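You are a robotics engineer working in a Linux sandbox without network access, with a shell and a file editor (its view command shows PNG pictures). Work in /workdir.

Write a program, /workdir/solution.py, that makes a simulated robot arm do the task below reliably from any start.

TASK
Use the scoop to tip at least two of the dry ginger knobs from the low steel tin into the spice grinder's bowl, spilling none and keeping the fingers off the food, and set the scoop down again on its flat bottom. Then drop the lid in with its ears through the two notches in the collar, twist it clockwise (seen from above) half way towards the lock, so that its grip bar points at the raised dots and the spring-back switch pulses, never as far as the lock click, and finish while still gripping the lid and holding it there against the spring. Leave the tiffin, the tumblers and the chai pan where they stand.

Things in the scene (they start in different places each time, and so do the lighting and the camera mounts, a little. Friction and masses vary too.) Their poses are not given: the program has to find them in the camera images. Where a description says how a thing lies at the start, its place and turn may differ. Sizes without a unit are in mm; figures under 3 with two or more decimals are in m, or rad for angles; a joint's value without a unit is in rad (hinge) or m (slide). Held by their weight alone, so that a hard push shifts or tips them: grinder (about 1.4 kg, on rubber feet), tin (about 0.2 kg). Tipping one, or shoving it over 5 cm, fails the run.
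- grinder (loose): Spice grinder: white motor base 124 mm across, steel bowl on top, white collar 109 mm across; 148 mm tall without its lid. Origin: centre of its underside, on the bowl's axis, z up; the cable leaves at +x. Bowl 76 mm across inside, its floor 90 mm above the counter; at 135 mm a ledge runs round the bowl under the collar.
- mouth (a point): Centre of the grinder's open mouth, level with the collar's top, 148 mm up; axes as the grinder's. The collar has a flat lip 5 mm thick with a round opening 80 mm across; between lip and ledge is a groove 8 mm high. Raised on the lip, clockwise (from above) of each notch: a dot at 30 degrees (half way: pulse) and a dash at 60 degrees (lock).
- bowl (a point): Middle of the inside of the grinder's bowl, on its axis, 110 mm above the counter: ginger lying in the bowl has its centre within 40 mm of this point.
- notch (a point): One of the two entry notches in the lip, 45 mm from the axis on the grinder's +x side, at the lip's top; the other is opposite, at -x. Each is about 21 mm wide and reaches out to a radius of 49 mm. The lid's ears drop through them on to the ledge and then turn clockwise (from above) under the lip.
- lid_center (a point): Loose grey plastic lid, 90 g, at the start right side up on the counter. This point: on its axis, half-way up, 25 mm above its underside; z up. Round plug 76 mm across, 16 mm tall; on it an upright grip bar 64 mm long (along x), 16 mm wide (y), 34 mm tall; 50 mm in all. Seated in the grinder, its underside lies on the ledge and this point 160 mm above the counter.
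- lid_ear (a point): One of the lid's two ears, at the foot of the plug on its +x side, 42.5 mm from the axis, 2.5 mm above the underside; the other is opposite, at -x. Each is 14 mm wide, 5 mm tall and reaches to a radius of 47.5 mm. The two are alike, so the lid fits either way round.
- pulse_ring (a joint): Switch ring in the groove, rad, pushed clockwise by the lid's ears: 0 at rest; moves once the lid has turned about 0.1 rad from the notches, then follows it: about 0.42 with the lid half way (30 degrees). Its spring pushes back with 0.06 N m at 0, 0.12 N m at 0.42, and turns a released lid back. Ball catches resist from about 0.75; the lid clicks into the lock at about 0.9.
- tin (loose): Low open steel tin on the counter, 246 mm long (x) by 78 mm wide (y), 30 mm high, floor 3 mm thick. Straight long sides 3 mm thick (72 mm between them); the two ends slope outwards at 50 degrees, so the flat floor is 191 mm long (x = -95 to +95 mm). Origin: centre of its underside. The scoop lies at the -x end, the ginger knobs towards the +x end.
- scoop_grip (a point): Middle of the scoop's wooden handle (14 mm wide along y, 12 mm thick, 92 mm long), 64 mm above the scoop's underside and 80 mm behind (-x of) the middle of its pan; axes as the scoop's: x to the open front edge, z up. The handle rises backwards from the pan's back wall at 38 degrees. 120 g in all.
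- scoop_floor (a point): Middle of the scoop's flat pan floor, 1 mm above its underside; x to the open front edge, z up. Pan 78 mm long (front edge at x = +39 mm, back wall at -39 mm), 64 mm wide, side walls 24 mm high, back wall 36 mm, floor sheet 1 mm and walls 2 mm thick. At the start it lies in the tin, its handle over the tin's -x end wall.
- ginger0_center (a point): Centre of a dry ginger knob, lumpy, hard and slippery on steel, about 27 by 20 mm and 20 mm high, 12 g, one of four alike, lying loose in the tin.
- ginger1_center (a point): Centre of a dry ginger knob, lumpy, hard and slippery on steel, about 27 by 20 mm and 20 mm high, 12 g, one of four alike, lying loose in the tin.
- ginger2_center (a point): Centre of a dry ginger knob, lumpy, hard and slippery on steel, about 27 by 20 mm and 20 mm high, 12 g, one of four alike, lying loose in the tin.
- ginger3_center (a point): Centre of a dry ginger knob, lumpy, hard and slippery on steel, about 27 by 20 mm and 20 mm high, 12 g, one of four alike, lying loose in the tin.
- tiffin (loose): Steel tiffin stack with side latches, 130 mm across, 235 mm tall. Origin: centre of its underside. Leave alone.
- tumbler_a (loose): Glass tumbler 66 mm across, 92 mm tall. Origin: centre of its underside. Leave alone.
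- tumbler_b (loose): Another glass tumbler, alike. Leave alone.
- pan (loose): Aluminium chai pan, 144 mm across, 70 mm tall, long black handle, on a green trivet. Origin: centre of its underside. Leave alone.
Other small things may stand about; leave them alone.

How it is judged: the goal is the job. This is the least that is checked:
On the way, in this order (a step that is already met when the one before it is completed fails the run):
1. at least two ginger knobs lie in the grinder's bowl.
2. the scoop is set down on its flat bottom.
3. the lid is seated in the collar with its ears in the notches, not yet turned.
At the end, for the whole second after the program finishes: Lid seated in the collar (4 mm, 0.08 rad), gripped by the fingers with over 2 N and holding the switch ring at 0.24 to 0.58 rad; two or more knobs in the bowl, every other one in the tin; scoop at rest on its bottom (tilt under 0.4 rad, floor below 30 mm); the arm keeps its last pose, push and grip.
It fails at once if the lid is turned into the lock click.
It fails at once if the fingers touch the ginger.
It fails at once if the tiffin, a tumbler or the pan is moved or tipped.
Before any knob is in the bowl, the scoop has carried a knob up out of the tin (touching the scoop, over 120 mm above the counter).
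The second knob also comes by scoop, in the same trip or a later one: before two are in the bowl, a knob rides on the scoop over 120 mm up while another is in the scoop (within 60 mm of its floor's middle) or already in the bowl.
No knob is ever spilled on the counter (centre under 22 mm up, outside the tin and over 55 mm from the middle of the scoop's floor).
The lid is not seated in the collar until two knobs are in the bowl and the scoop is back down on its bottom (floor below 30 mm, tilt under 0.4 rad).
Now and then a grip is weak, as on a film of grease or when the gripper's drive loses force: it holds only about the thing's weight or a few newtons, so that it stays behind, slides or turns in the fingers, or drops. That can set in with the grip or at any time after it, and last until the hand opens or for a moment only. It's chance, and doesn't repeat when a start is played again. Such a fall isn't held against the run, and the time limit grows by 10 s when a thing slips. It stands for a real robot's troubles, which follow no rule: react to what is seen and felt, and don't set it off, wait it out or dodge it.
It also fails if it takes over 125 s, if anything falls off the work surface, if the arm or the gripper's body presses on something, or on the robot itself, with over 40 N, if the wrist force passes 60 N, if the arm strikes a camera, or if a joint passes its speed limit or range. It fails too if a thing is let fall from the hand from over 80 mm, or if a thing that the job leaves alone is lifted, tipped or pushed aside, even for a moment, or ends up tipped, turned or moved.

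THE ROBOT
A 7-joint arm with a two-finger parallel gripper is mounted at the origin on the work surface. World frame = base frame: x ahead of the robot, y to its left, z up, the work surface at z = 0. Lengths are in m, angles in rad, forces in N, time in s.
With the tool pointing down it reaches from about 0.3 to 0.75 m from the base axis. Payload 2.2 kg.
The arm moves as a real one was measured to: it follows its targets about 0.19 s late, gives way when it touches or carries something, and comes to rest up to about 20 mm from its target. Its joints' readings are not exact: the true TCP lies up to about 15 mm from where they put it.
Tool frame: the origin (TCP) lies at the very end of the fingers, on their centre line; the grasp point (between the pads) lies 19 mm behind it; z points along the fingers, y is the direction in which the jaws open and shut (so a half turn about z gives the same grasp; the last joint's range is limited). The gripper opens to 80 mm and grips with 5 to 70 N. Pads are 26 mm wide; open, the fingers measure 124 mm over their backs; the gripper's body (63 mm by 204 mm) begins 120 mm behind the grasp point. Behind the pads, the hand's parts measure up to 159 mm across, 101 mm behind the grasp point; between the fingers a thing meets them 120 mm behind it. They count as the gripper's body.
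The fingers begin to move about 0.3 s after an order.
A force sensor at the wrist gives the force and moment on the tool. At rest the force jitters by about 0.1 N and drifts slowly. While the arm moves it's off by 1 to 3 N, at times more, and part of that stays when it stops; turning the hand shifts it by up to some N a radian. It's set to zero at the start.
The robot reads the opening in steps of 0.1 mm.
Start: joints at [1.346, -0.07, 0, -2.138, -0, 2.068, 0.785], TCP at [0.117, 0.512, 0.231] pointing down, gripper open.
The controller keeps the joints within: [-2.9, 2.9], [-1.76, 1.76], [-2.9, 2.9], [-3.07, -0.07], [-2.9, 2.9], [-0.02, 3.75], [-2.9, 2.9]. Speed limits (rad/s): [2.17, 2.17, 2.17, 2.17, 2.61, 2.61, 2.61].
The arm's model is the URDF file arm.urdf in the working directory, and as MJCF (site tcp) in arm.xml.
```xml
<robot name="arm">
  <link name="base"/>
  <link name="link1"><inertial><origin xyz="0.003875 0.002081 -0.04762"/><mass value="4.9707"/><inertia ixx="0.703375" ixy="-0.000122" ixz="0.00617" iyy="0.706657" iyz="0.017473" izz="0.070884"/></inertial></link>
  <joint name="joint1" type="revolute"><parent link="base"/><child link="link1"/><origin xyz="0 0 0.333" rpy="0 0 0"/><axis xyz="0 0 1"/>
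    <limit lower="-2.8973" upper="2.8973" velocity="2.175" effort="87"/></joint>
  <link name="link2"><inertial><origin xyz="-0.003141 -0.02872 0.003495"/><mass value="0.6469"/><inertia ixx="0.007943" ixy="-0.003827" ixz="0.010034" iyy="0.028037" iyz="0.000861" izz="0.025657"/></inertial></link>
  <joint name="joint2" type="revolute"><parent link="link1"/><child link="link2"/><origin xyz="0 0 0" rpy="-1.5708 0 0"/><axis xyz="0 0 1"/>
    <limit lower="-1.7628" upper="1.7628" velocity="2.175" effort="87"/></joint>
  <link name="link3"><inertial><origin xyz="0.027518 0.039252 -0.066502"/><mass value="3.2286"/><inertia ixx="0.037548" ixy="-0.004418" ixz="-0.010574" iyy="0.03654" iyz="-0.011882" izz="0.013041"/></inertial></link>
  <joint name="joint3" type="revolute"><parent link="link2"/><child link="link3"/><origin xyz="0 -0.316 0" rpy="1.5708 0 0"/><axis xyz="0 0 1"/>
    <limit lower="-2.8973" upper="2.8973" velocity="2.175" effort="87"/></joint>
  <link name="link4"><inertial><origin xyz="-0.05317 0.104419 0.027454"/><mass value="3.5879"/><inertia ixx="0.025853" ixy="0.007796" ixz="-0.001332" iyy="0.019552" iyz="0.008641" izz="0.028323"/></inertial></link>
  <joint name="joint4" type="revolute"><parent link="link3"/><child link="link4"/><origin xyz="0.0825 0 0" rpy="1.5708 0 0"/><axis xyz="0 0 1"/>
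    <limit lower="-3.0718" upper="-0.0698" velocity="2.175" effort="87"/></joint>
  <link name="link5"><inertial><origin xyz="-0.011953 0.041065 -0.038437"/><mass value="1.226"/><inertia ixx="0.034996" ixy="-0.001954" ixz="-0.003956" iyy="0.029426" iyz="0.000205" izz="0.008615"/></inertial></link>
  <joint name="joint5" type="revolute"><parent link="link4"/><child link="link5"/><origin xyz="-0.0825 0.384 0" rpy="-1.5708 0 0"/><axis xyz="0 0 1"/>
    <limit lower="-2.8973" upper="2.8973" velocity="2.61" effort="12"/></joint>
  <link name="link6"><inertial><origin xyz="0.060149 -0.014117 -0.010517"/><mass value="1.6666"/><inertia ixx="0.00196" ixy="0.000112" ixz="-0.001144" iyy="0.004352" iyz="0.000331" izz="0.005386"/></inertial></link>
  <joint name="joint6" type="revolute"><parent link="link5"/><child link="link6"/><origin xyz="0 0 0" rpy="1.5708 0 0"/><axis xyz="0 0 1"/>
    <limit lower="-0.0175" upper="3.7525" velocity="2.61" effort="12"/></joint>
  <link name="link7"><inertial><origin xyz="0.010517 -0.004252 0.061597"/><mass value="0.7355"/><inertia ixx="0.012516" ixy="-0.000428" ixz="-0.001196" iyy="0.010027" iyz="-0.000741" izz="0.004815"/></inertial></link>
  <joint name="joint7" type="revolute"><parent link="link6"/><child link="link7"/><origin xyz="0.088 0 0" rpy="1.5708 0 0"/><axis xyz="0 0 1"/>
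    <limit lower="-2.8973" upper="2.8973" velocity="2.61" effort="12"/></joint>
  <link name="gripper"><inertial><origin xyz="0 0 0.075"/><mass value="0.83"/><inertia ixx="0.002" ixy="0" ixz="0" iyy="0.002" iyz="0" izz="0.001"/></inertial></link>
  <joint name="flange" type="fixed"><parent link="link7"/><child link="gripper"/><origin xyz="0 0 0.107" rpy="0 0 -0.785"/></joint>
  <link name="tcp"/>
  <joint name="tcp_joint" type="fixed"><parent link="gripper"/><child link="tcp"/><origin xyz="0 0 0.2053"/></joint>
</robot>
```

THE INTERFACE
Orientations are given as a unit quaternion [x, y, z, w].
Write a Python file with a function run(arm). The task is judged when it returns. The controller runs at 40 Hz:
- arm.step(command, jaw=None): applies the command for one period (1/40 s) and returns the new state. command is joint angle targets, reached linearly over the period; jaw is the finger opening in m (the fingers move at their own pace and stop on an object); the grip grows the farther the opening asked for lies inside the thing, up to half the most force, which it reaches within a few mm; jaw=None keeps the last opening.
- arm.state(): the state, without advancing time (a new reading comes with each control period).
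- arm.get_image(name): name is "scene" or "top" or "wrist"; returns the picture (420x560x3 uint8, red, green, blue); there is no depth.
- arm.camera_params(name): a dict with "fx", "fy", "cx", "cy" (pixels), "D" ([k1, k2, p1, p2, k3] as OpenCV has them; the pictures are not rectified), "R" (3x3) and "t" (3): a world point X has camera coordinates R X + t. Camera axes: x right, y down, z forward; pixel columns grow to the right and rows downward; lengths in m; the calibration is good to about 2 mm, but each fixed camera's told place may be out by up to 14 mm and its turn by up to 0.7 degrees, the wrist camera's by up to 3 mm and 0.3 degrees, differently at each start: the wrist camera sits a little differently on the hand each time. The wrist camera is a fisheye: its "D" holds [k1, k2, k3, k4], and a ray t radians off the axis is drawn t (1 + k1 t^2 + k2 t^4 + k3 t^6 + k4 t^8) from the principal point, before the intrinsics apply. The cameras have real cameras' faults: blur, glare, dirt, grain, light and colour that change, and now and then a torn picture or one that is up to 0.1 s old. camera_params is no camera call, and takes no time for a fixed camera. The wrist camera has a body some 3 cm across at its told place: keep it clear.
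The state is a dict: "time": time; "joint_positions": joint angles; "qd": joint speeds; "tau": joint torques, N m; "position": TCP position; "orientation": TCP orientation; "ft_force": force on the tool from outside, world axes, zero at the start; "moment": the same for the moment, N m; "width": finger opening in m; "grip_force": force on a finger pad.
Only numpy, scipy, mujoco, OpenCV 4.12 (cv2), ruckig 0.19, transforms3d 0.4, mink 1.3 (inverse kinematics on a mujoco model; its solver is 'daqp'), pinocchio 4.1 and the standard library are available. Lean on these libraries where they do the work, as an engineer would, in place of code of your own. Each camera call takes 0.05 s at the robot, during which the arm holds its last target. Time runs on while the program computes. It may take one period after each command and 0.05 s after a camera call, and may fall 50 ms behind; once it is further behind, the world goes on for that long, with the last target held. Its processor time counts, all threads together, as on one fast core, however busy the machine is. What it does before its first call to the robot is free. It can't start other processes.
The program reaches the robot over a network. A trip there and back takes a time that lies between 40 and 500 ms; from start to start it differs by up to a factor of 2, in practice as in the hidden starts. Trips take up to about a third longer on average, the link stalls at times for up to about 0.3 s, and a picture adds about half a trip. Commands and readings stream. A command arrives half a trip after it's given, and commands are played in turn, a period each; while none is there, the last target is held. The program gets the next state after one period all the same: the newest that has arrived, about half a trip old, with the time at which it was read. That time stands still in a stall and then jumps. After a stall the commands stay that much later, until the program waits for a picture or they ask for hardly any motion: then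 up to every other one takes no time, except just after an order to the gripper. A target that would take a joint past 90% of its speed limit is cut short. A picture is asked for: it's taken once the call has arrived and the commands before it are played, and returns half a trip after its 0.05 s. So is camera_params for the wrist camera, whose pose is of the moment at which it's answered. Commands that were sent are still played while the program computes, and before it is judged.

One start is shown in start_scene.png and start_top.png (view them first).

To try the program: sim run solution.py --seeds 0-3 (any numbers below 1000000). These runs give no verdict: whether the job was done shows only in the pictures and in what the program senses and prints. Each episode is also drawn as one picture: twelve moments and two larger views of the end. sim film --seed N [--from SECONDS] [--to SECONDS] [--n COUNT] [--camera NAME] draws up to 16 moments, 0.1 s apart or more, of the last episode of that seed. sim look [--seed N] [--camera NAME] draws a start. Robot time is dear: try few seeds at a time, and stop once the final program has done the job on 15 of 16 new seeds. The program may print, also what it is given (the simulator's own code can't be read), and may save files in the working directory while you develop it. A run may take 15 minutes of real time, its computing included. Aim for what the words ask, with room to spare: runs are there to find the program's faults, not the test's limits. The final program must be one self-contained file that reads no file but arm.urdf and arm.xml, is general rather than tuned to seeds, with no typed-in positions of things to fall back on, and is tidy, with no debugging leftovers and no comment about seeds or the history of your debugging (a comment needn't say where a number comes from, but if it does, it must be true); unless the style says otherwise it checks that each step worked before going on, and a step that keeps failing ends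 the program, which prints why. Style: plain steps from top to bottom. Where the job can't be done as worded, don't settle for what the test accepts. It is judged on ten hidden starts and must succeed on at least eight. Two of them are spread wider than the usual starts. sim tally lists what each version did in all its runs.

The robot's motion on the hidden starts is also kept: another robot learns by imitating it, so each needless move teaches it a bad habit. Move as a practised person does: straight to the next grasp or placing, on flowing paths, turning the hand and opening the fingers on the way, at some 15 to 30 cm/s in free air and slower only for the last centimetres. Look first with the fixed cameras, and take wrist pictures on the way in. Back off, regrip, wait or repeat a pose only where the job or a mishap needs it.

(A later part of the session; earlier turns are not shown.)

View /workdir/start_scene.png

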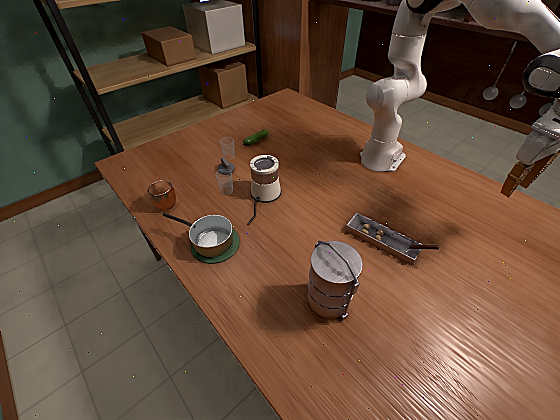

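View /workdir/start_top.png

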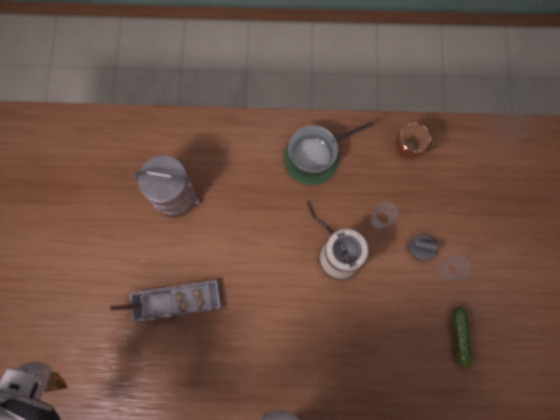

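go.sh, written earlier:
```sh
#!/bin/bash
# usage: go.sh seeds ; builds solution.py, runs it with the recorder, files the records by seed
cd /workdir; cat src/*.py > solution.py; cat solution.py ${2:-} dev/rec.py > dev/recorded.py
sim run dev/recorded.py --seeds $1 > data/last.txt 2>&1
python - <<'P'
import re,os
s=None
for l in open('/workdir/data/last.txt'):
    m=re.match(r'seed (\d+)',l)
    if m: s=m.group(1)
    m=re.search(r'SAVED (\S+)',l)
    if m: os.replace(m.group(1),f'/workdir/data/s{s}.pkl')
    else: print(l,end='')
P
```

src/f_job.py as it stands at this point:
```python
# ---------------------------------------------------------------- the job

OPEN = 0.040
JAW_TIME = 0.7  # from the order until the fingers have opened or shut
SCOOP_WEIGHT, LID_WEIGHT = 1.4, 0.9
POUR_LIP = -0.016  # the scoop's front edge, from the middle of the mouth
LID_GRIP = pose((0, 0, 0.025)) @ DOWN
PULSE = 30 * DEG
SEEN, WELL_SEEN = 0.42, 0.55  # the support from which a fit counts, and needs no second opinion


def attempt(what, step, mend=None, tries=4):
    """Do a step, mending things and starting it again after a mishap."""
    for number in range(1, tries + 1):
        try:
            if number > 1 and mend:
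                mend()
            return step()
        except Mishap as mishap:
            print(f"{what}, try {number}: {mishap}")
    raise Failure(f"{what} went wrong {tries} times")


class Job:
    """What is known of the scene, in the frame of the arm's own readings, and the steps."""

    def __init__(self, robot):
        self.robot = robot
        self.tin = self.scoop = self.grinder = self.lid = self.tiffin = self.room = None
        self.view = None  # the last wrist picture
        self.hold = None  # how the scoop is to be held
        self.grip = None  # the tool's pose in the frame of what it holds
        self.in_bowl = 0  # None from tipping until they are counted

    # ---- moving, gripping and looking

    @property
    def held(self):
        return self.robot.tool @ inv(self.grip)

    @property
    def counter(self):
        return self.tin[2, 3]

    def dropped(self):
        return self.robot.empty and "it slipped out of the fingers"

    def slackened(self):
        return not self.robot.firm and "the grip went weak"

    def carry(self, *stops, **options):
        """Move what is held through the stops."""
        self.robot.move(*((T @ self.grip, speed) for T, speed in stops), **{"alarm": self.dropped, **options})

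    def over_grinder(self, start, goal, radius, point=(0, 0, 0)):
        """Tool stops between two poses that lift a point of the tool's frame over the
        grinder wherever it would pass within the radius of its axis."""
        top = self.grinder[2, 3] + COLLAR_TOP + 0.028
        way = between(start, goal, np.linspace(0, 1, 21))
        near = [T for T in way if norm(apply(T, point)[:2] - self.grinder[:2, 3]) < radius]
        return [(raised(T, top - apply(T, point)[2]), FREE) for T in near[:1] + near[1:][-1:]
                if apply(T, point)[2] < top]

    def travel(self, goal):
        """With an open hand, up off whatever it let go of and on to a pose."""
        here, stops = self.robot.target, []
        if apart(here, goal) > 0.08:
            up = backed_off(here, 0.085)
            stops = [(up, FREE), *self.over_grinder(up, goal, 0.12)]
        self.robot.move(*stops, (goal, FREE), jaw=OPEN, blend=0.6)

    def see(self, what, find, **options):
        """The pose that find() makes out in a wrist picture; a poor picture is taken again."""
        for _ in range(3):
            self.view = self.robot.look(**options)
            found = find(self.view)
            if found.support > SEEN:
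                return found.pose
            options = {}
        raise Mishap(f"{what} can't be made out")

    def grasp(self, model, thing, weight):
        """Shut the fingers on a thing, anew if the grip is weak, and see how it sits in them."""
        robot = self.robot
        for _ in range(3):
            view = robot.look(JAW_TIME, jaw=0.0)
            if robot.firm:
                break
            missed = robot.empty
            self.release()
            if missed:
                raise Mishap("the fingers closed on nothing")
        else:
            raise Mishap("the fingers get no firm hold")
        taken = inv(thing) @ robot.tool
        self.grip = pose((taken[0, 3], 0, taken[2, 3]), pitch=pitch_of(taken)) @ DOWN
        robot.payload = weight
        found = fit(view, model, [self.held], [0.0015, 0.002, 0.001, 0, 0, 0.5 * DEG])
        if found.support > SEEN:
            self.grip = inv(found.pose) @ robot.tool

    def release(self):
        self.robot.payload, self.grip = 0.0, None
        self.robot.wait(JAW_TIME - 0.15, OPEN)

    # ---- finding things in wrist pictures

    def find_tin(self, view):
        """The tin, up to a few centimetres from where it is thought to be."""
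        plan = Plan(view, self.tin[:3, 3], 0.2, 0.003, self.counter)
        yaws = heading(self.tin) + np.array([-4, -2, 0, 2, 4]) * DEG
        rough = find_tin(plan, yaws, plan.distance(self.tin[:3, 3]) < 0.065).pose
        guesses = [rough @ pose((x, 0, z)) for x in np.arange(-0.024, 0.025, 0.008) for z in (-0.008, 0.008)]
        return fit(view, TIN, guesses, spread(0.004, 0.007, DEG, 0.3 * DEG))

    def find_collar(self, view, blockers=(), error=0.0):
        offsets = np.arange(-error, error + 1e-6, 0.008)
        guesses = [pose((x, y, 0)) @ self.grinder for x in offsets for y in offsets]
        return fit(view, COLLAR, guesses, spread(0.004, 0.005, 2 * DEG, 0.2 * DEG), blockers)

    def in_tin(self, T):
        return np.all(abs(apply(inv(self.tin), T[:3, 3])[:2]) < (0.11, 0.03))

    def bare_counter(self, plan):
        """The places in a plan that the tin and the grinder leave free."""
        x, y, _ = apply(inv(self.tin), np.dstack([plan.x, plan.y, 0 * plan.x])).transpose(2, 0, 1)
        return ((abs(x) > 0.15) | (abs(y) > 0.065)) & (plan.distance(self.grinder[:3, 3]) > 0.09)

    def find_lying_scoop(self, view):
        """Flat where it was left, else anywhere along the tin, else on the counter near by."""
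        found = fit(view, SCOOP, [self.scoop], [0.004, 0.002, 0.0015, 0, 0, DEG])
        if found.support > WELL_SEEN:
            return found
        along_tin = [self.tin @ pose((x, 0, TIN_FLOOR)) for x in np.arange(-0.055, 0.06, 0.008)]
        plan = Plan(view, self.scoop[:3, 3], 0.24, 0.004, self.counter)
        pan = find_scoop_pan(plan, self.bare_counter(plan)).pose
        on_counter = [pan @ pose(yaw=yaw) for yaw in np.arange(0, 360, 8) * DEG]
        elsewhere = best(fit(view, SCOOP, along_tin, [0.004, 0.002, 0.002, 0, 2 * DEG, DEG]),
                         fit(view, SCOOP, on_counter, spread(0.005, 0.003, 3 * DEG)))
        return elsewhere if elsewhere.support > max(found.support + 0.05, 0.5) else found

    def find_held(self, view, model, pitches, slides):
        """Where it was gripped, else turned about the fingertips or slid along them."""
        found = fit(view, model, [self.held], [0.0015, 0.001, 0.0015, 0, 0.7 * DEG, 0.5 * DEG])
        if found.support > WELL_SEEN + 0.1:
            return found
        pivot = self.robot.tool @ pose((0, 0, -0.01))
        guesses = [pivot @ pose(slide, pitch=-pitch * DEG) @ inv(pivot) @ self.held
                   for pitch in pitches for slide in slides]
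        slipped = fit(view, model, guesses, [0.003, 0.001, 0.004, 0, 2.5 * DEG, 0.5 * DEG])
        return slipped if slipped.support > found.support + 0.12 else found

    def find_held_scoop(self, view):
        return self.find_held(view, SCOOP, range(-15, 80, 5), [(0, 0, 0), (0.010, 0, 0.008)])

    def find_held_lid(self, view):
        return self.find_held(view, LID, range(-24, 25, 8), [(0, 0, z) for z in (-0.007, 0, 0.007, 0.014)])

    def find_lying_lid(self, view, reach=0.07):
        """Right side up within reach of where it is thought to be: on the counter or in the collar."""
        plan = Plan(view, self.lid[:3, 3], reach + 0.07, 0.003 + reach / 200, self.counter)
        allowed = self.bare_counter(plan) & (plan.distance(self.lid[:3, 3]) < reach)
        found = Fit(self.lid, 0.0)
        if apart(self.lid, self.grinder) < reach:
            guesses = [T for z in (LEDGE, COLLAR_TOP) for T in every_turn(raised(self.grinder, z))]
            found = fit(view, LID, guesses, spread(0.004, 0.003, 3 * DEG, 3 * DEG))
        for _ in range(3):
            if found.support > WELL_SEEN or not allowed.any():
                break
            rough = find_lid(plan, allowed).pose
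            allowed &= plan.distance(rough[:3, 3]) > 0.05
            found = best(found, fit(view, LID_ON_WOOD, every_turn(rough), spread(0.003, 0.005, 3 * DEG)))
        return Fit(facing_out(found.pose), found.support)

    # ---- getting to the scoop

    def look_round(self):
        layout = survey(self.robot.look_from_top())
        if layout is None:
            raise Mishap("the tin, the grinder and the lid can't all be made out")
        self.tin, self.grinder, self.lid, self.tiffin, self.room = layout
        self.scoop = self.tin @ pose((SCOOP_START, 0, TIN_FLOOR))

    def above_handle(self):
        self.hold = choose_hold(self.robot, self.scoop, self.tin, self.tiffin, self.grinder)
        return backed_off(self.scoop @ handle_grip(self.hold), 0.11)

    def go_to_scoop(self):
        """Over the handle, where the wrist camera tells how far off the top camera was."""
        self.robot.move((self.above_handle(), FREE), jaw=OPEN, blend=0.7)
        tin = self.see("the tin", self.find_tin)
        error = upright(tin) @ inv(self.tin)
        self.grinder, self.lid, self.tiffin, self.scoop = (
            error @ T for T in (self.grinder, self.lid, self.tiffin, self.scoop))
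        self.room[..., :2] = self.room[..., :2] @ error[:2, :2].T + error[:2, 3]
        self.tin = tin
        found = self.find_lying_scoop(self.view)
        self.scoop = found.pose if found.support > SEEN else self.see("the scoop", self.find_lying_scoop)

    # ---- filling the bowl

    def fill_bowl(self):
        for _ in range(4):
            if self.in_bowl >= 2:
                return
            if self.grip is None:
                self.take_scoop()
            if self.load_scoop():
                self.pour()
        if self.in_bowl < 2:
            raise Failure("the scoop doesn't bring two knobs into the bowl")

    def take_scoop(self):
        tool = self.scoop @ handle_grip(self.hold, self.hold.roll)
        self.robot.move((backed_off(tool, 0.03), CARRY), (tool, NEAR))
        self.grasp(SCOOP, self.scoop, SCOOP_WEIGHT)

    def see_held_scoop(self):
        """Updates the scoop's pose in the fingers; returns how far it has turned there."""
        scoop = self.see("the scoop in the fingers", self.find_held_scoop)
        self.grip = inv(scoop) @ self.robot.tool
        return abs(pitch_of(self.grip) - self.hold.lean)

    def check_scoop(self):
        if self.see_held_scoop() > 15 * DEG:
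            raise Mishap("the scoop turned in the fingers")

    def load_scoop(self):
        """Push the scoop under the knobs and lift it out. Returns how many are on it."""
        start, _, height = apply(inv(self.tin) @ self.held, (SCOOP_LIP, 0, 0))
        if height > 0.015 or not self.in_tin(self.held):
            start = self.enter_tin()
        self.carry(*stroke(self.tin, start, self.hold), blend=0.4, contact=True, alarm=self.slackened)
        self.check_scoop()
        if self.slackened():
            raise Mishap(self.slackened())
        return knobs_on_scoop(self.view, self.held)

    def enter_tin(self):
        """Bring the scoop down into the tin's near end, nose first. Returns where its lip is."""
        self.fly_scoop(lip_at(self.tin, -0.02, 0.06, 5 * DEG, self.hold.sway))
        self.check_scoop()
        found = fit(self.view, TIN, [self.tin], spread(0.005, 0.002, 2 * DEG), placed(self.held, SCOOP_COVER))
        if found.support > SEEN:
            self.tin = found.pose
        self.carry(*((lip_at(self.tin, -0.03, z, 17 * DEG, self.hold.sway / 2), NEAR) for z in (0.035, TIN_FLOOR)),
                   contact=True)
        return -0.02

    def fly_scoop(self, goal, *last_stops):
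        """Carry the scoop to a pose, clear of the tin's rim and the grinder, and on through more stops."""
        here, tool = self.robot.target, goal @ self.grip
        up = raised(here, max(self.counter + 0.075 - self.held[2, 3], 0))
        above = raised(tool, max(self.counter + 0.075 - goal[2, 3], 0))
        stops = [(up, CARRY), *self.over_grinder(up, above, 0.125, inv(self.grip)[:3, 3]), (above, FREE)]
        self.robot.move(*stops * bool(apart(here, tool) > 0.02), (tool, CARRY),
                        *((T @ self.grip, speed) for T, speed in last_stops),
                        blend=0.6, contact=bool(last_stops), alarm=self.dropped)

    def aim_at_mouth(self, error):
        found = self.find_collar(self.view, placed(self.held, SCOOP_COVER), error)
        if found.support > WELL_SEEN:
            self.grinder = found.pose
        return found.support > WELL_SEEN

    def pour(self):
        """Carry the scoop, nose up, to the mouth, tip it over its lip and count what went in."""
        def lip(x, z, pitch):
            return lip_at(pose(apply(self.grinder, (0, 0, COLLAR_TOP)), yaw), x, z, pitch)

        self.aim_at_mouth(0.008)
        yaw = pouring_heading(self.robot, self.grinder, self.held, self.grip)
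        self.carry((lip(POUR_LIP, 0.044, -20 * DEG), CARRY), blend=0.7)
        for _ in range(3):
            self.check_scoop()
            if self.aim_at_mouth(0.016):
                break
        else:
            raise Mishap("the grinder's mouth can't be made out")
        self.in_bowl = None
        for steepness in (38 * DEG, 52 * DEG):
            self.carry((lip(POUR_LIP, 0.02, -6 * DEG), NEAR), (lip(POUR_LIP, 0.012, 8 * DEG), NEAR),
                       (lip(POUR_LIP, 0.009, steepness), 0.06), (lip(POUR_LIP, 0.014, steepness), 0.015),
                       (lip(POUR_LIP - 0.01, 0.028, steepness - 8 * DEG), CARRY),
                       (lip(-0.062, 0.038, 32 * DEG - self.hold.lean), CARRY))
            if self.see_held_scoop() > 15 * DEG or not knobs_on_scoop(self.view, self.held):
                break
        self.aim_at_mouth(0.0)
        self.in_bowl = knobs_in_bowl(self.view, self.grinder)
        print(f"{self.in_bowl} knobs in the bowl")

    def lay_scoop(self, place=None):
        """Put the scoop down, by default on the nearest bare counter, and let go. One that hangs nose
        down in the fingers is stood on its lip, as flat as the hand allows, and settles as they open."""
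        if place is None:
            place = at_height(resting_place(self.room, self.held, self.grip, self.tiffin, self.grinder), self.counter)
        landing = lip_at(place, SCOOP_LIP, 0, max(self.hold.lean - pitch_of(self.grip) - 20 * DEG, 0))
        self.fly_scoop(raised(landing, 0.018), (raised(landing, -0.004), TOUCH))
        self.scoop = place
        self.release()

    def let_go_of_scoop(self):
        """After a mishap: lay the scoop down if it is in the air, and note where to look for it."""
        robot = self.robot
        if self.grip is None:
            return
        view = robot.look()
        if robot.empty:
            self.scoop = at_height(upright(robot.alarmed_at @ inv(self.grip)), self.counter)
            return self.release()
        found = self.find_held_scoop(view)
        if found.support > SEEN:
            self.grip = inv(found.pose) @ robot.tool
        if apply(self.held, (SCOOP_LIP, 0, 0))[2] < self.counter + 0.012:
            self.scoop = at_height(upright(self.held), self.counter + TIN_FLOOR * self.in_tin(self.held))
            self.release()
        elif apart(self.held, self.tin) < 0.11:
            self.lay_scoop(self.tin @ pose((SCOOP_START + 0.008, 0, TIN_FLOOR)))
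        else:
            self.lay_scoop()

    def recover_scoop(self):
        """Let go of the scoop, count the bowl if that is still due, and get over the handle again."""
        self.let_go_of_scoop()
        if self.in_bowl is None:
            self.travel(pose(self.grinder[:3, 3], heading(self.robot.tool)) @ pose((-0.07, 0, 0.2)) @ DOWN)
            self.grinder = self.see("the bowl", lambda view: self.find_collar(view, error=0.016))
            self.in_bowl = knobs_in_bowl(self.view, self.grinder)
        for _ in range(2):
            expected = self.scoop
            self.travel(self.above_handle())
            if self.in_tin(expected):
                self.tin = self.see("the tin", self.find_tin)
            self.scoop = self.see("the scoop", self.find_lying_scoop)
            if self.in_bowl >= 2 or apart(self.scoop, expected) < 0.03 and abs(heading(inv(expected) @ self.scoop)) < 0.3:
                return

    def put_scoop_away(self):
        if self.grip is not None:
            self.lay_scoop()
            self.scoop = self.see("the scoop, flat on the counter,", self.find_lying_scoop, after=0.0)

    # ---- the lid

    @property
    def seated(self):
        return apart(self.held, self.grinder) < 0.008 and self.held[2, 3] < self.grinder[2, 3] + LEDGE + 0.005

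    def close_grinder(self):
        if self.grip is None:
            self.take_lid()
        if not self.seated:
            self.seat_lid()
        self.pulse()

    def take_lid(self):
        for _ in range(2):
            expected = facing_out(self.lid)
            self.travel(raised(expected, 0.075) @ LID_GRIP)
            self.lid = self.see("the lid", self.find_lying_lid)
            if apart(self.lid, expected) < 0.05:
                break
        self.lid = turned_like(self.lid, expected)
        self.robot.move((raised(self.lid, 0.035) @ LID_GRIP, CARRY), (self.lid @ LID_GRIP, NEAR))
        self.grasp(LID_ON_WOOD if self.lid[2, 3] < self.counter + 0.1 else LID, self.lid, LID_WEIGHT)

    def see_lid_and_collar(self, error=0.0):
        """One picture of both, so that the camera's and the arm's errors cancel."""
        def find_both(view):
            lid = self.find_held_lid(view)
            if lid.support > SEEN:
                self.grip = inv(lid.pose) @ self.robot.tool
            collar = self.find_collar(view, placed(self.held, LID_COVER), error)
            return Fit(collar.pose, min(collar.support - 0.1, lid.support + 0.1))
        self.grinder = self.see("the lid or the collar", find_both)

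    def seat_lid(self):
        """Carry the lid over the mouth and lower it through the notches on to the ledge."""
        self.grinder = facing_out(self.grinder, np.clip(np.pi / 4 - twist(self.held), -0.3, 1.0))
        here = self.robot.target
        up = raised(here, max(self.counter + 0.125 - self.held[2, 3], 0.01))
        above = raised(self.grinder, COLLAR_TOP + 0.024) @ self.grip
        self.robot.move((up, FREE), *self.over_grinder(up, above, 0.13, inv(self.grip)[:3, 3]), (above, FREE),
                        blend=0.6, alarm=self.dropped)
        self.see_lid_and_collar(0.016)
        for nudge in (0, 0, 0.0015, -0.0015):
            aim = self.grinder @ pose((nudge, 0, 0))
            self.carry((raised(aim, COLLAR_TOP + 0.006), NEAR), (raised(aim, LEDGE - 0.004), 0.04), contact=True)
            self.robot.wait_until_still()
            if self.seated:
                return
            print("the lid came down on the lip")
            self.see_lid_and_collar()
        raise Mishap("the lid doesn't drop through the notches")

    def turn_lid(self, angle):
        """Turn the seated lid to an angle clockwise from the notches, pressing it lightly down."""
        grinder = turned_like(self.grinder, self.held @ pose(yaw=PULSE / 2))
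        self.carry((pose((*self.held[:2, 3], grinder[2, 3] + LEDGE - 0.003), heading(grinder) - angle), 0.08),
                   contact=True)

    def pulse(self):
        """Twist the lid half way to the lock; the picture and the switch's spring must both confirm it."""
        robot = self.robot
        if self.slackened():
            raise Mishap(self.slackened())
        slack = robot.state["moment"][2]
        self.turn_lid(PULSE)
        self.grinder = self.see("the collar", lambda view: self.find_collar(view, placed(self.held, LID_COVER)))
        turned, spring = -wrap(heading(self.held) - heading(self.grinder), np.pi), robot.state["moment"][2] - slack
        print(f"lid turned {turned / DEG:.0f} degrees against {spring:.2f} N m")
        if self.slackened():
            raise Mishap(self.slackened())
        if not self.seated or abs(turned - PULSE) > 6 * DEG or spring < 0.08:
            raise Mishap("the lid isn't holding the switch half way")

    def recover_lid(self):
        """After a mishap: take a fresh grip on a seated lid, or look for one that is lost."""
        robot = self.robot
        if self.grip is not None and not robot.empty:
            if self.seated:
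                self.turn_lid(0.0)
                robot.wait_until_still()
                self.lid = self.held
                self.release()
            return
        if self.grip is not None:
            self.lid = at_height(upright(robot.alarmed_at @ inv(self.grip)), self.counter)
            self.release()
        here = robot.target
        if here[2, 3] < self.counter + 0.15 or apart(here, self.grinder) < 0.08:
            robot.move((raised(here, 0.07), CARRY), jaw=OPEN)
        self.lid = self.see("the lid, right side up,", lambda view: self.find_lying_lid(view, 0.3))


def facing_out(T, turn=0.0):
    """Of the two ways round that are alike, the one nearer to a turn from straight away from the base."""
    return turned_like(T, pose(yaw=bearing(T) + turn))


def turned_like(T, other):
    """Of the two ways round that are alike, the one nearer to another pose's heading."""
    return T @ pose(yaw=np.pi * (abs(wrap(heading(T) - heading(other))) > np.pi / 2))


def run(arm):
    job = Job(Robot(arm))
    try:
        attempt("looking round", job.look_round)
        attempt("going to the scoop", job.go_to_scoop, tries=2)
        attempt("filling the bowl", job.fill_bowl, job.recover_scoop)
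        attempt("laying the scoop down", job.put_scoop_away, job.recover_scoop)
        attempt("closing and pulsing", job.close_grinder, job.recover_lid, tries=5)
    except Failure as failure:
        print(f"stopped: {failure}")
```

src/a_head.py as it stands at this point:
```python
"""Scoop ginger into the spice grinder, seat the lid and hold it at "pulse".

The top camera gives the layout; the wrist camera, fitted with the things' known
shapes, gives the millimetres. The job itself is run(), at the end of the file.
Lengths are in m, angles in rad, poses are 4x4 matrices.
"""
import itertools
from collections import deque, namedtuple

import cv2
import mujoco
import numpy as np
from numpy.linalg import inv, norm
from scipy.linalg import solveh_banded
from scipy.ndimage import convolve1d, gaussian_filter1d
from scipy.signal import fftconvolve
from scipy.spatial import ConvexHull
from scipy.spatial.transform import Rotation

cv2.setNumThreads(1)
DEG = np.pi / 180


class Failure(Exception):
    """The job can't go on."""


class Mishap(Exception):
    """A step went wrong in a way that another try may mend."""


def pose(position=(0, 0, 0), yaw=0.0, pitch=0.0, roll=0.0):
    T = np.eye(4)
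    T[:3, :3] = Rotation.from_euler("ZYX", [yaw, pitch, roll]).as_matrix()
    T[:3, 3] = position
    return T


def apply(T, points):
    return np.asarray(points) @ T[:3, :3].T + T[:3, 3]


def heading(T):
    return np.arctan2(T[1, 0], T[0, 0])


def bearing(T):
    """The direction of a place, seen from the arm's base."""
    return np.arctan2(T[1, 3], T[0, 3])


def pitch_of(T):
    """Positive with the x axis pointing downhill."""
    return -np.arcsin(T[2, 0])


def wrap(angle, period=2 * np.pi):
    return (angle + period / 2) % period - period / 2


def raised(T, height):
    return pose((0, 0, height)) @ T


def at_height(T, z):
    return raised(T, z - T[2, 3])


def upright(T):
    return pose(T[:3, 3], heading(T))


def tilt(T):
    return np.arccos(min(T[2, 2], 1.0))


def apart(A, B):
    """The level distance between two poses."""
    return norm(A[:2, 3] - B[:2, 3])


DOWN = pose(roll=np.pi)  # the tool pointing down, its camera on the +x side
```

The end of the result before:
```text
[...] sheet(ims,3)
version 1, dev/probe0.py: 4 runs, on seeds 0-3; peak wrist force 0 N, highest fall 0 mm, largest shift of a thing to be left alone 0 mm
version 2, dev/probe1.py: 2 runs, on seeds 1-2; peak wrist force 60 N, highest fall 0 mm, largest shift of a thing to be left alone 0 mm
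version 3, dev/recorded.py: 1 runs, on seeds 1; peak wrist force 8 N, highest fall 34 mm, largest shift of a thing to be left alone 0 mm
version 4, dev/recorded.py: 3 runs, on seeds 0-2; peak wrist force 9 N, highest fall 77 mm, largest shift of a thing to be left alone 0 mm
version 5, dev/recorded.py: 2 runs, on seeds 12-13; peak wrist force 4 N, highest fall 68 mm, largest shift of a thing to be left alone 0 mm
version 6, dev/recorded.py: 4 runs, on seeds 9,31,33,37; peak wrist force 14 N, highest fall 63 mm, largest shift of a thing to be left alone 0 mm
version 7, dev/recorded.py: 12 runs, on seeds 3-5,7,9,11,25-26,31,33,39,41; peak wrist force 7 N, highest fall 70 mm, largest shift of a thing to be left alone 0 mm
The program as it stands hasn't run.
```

```bash
cd /workdir && cat data/last.txt | head -30; cat dev/pv.py; python - <<'E'
import sys;sys.path.insert(0,'dev')
from pv import *
ims=[]
for s in (11,39,25,26):
    d=load(s);P=[i for i,p in enumerate(d['pics']) if 'pour' in p['where']]
    im=d['pics'][P[-1]]['im'];im=np.clip(im[...,::-1]*(125/im.mean()),0,255).astype(np.uint8)
    ims.append(cv2.resize(im[0:230,170:430],None,fx=2.5,fy=2.5,interpolation=cv2.INTER_CUBIC))
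    L=d['log'];print(s,[ (round(l['width'],4),round(l['grip_force'])) for l in L[::60]])
sheet(ims,2)
E
```

View /workdir/pics/a.png

```text
seed 4: ran (33.02 s, 0.78 s of it while the program computed)
  peaks (forces smoothed over 0.04 s; joint_speed as a share of its limit): {'wrist_N': 4.5, 'joint_speed': 0.54}
  printed:
    4 knobs in the bowl
    lid turned 30 degrees against 0.10 N m
    end grip 35 mz 0.07
    hold [-24  34   0   0   0   0] weak []
    SAVED /workdir/data/r_1799228367292798.pkl
seed 5: ran (33.61 s, 0.68 s of it while the program computed)
  peaks (forces smoothed over 0.04 s; joint_speed as a share of its limit): {'wrist_N': 3.7, 'joint_speed': 0.54}
  printed:
    4 knobs in the bowl
    lid turned 30 degrees against 0.12 N m
    end grip 35 mz 0.06
    hold [20 34  0  0  0  0] weak []
    SAVED /workdir/data/r_1799228368813795.pkl
seed 7: ran (33.25 s, 0.82 s of it while the program computed)
  peaks (forces smoothed over 0.04 s; joint_speed as a share of its limit): {'wrist_N': 4.06, 'joint_speed': 0.5}
  printed:
    3 knobs in the bowl
    lid turned 30 degrees against 0.12 N m
    end grip 35 mz 0.09
    hold [20 24  0  0  0  0] weak []
    SAVED /workdir/data/r_1799228365130325.pkl
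seed 11: ran (34.47 s, 0.92 s of it while the program computed)
  peaks (forces smoothed over 0.04 s; joint_speed as a share of its limit): {'wrist_N': 3.68, 'joint_speed': 0.58}
  printed:
    3 knobs in the bowl
    lid turned 31 degrees against 0.11 N m
    end grip 35 mz 0.13
from lib import *
def load(s): return pickle.load(open(f'/workdir/data/s{s}.pkl','rb'))
def view_of(d,i):
    p=d['pics'][i]
    if p['cam']=='wrist': T=tool_of(p['st']); return View(p['im'],d['wrist'],T@d['mount'],finger_solids(T,p['st']['width']))
    return View(p['im'],d[p['cam']],camera_pose(d[p['cam']]))
if __name__=='__main__':
    ims=[]
    for s in sys.argv[1:]:
        d=load(s)
        for i,p in enumerate(d['pics']):
            if p['cam']!='wrist': continue
            v=view_of(d,i);F=[f for f in d['fits'] if f['pic']==i]
            im=draw(v,[(globals()[f['model']],f['pose']) for f in F[-4:] if f['model']!='?'],apply(tool_of(p['st']),(.06,0,.03)),220,2)
            cv2.putText(im,'s%s #%d t%.1f '%(s,i,p['st']['time'])+' '.join('%.2f'%f['support'] for f in F),(4,14),0,.5,(255,255,255));ims.append(im)
    sheet(ims,4 if len(ims)<=12 else 5)
11 [(0.0805, 0), (0.04, 0), (0.04, 0), (0.0117, 35), (0.0117, 35), (0.0117, 35), (0.0117, 35), (0.0117, 35), (0.0117, 35), (0.0117, 35), (0.0117, 35), (0.04, 0), (0.04, 0), (0.04, 0), (0.014, 35), (0.014, 35), (0.014, 35)]
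39 [(0.0805, 0), (0.04, 0), (0.04, 0), (0.0117, 35), (0.0117, 35), (0.0117, 35), (0.0117, 35), (0.0117, 35), (0.0117, 35), (0.0117, 35), (0.0117, 35), (0.04, 0), (0.04, 0), (0.014, 35), (0.014, 35), (0.014, 35), (0.014, 35)]
25 [(0.0805, 0), (0.04, 0), (0.04, 0), (0.0105, 35), (0.0105, 35), (0.0107, 35), (0.0107, 35), (0.0107, 35), (0.0108, 35), (0.0108, 35), (0.04, 0), (0.04, 0), (0.04, 0), (0.0138, 35), (0.0138, 35), (0.0138, 35), (0.0138, 35)]
26 [(0.0805, 0), (0.04, 0), (0.04, 0), (0.04, 0), (0.011, 27), (0.0105, 35), (0.0105, 35), (0.0105, 35), (0.0106, 35), (0.0106, 35), (0.0106, 35), (0.04, 0), (0.04, 0), (0.04, 0), (0.0136, 35), (0.0136, 35), (0.0138, 35)]
```

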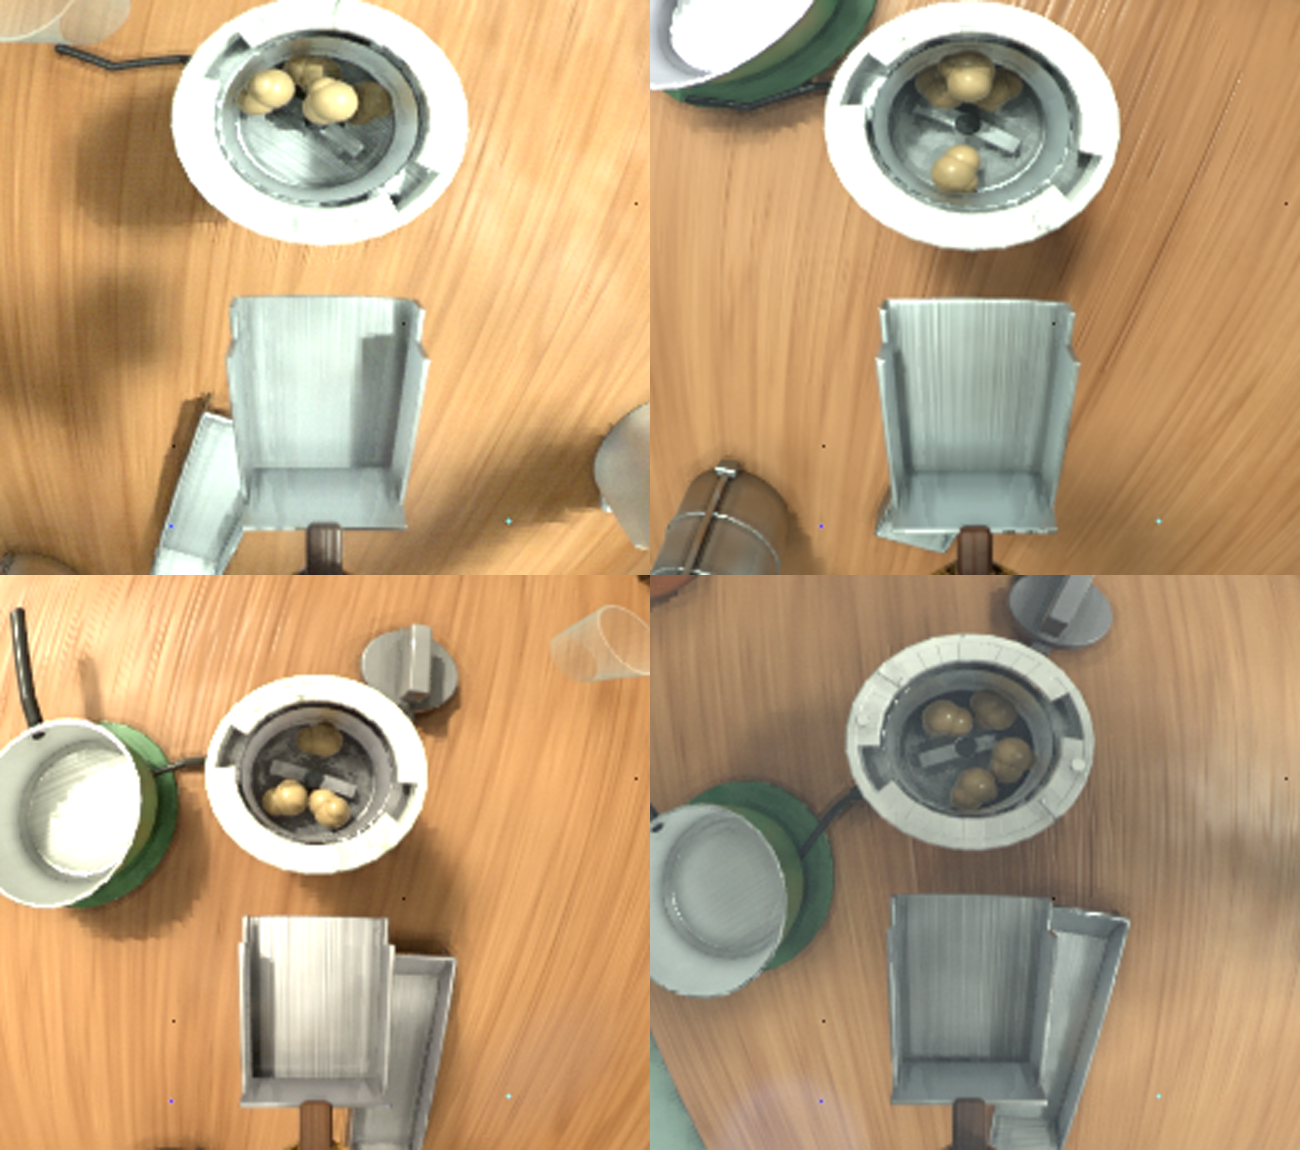

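```bash
cd /workdir && python - <<'E'
import re
def sub(f,a,b):
    s=open(f).read(); assert s.count(a)==1,(f,a); open(f,'w').write(s.replace(a,b))
sub('src/f_job.py','''            self.carry((lip(POUR_LIP, 0.02, -6 * DEG), NEAR), (lip(POUR_LIP, 0.012, 8 * DEG), NEAR),
                       (lip(POUR_LIP, 0.009, steepness), 0.06), (lip(POUR_LIP, 0.014, steepness), 0.015),
                       (lip(POUR_LIP - 0.01, 0.028, steepness - 8 * DEG), CARRY),
''','''            self.carry((lip(POUR_LIP, 0.013, -6 * DEG), NEAR), (lip(POUR_LIP, 0.005, 8 * DEG), NEAR),
                       (lip(POUR_LIP, 0.001, steepness - 4 * DEG), 0.06), (lip(POUR_LIP, 0.001, steepness), 0.018),
                       (lip(POUR_LIP - 0.004, 0.022, steepness - 8 * DEG), CARRY),
''')
s=open('src/f_job.py').read()
i,j=s.index('def facing_out'),s.index('def run(arm)')
block=s[i:j]; open('src/f_job.py','w').write(s[:i]+s[j:])
f,t=block.split('def turned_like')
sub('src/a_head.py','''def tilt(T):
    return np.arccos(min(T[2, 2], 1.0))


''','def turned_like'+t+f)
E
grep -n "tilt(" src/*.py dev/*.py | head; cat src/*.py | awk 'length>120{print NR": "length}'
cat > dev/faults.py <<'E'

# ---- development only: faults injected between the program and the robot
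_F = dict(weak=None, fake=False, done=set())
def _once(n):
    if n in _FAULTS and n not in _F['done']:
        _F['done'].add(n); print('INJECT', n); return True
class _Faulty:
    def __init__(s, a): s.a = a; s.timer = None
    def __getattr__(s, n): return getattr(s.a, n)
    def fix(s, st):
        return dict(st, grip_force=35.0) if _F['weak'] is not None and _F['fake'] and st['width'] > .006 else st
    def state(s): return s.fix(s.a.state())
    def step(s, c, jaw=None):
        if _F.get('timer') is not None:
            _F['timer'] -= 1
            if _F['timer'] <= 0: _F['timer'] = None; _F['weak'] = _F['next']
        if jaw is not None and jaw > 0.03: _F['weak'] = None
        if _F['weak'] is not None: jaw = _F['weak']
        return s.fix(s.a.step(c, jaw))
def _arm_weak(after, jaw, fake): _F.update(timer=int(after * 40) + 1, next=jaw, fake=fake)
_ri = Robot.__init__
def _ri2(self, arm): _ri(self, _Faulty(arm))
Robot.__init__ = _ri2
def _wrap(name, pre):
    f = getattr(Job, name)
    def g(self, *a, **k): pre(self); return f(self, *a, **k)
    setattr(Job, name, g)
def _p(self):
    if _once('scoop_grease'): _arm_weak(1.0, 0.0132, True)
    if _once('scoop_drive'): _arm_weak(0.5, 0.0132, False)
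    if _once('scoop_drive_late'): _arm_weak(1.7, 0.0132, False)
_wrap('load_scoop', _p)
def _p(self):
    if _once('empty_scoop_turns'): _arm_weak(0.1, 0.0130, True)
_wrap('put_scoop_away', _p)
def _p(self):
    if _once('lid_stays'): _arm_weak(0.0, 0.0165, True)
    if _once('lid_weak_carry'): _arm_weak(0.5, 0.0150, False)
_wrap('seat_lid', _p)
def _p(self):
    if _once('lid_weak_twist'): _arm_weak(0.1, 0.0155, False)
_wrap('pulse', _p)
_slc = Job.see_lid_and_collar
def _slc2(self, *a):
    _slc(self, *a)
    if _once('lid_on_lip'): self.grinder = self.grinder @ pose((0, 0.004, 0), 10 * DEG)
Job.see_lid_and_collar = _slc2
_kos, _kib = knobs_on_scoop, knobs_in_bowl
def knobs_on_scoop(*a): return 0 if _once('none_seen') else _kos(*a)
def knobs_in_bowl(*a): return 1 if _once('one_in_bowl') else _kib(*a)
E
cat > dev/inj.sh <<'E'
#!/bin/bash
# inj.sh seed fault...
cd /workdir; s=$1; shift; (echo "_FAULTS='$*'.split()"; cat dev/faults.py) > dev/_inj.py; dev/go.sh $s dev/_inj.py
E
chmod +x dev/inj.sh; dev/inj.sh 50 scoop_grease lid_stays lid_on_lip lid_weak_twist
```

```text
dev/recorded.py:73:def tilt(T):
453: 122
903: 122
1266: 122
seed 50: ran (72.21 s, 2.0 s of it while the program computed)
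  peaks (forces smoothed over 0.04 s; joint_speed as a share of its limit): {'wrist_N': 3.27, 'joint_speed': 0.54}
  printed:
    INJECT scoop_grease
    filling the bowl, try 1: the scoop turned in the fingers
    4 knobs in the bowl
    INJECT lid_stays
    INJECT lid_on_lip
    INJECT lid_weak_twist
    lid turned 30 degrees against -0.01 N m
    closing and pulsing, try 1: the grip went weak
    closing and pulsing, try 2: the fingers closed on nothing
    closing and pulsing, try 3: the fingers closed on nothing
    closing and pulsing, try 4: the fingers closed on nothing
    closing and pulsing, try 5: the fingers closed on nothing
    stopped: closing and pulsing went wrong 5 times
    end grip 0 mz -0.05
    hold [20 34  0  0  0  0] weak [8.3, 8.6, 8.9, 9.2, 9.5, 9.8, 10.8, 11.6, 11.9, 12.2, 12.5, 12.8, 13.1, 13.4]
seed 50 drawn, picture: /workdir/pics/film_29_50.png
1 run
```

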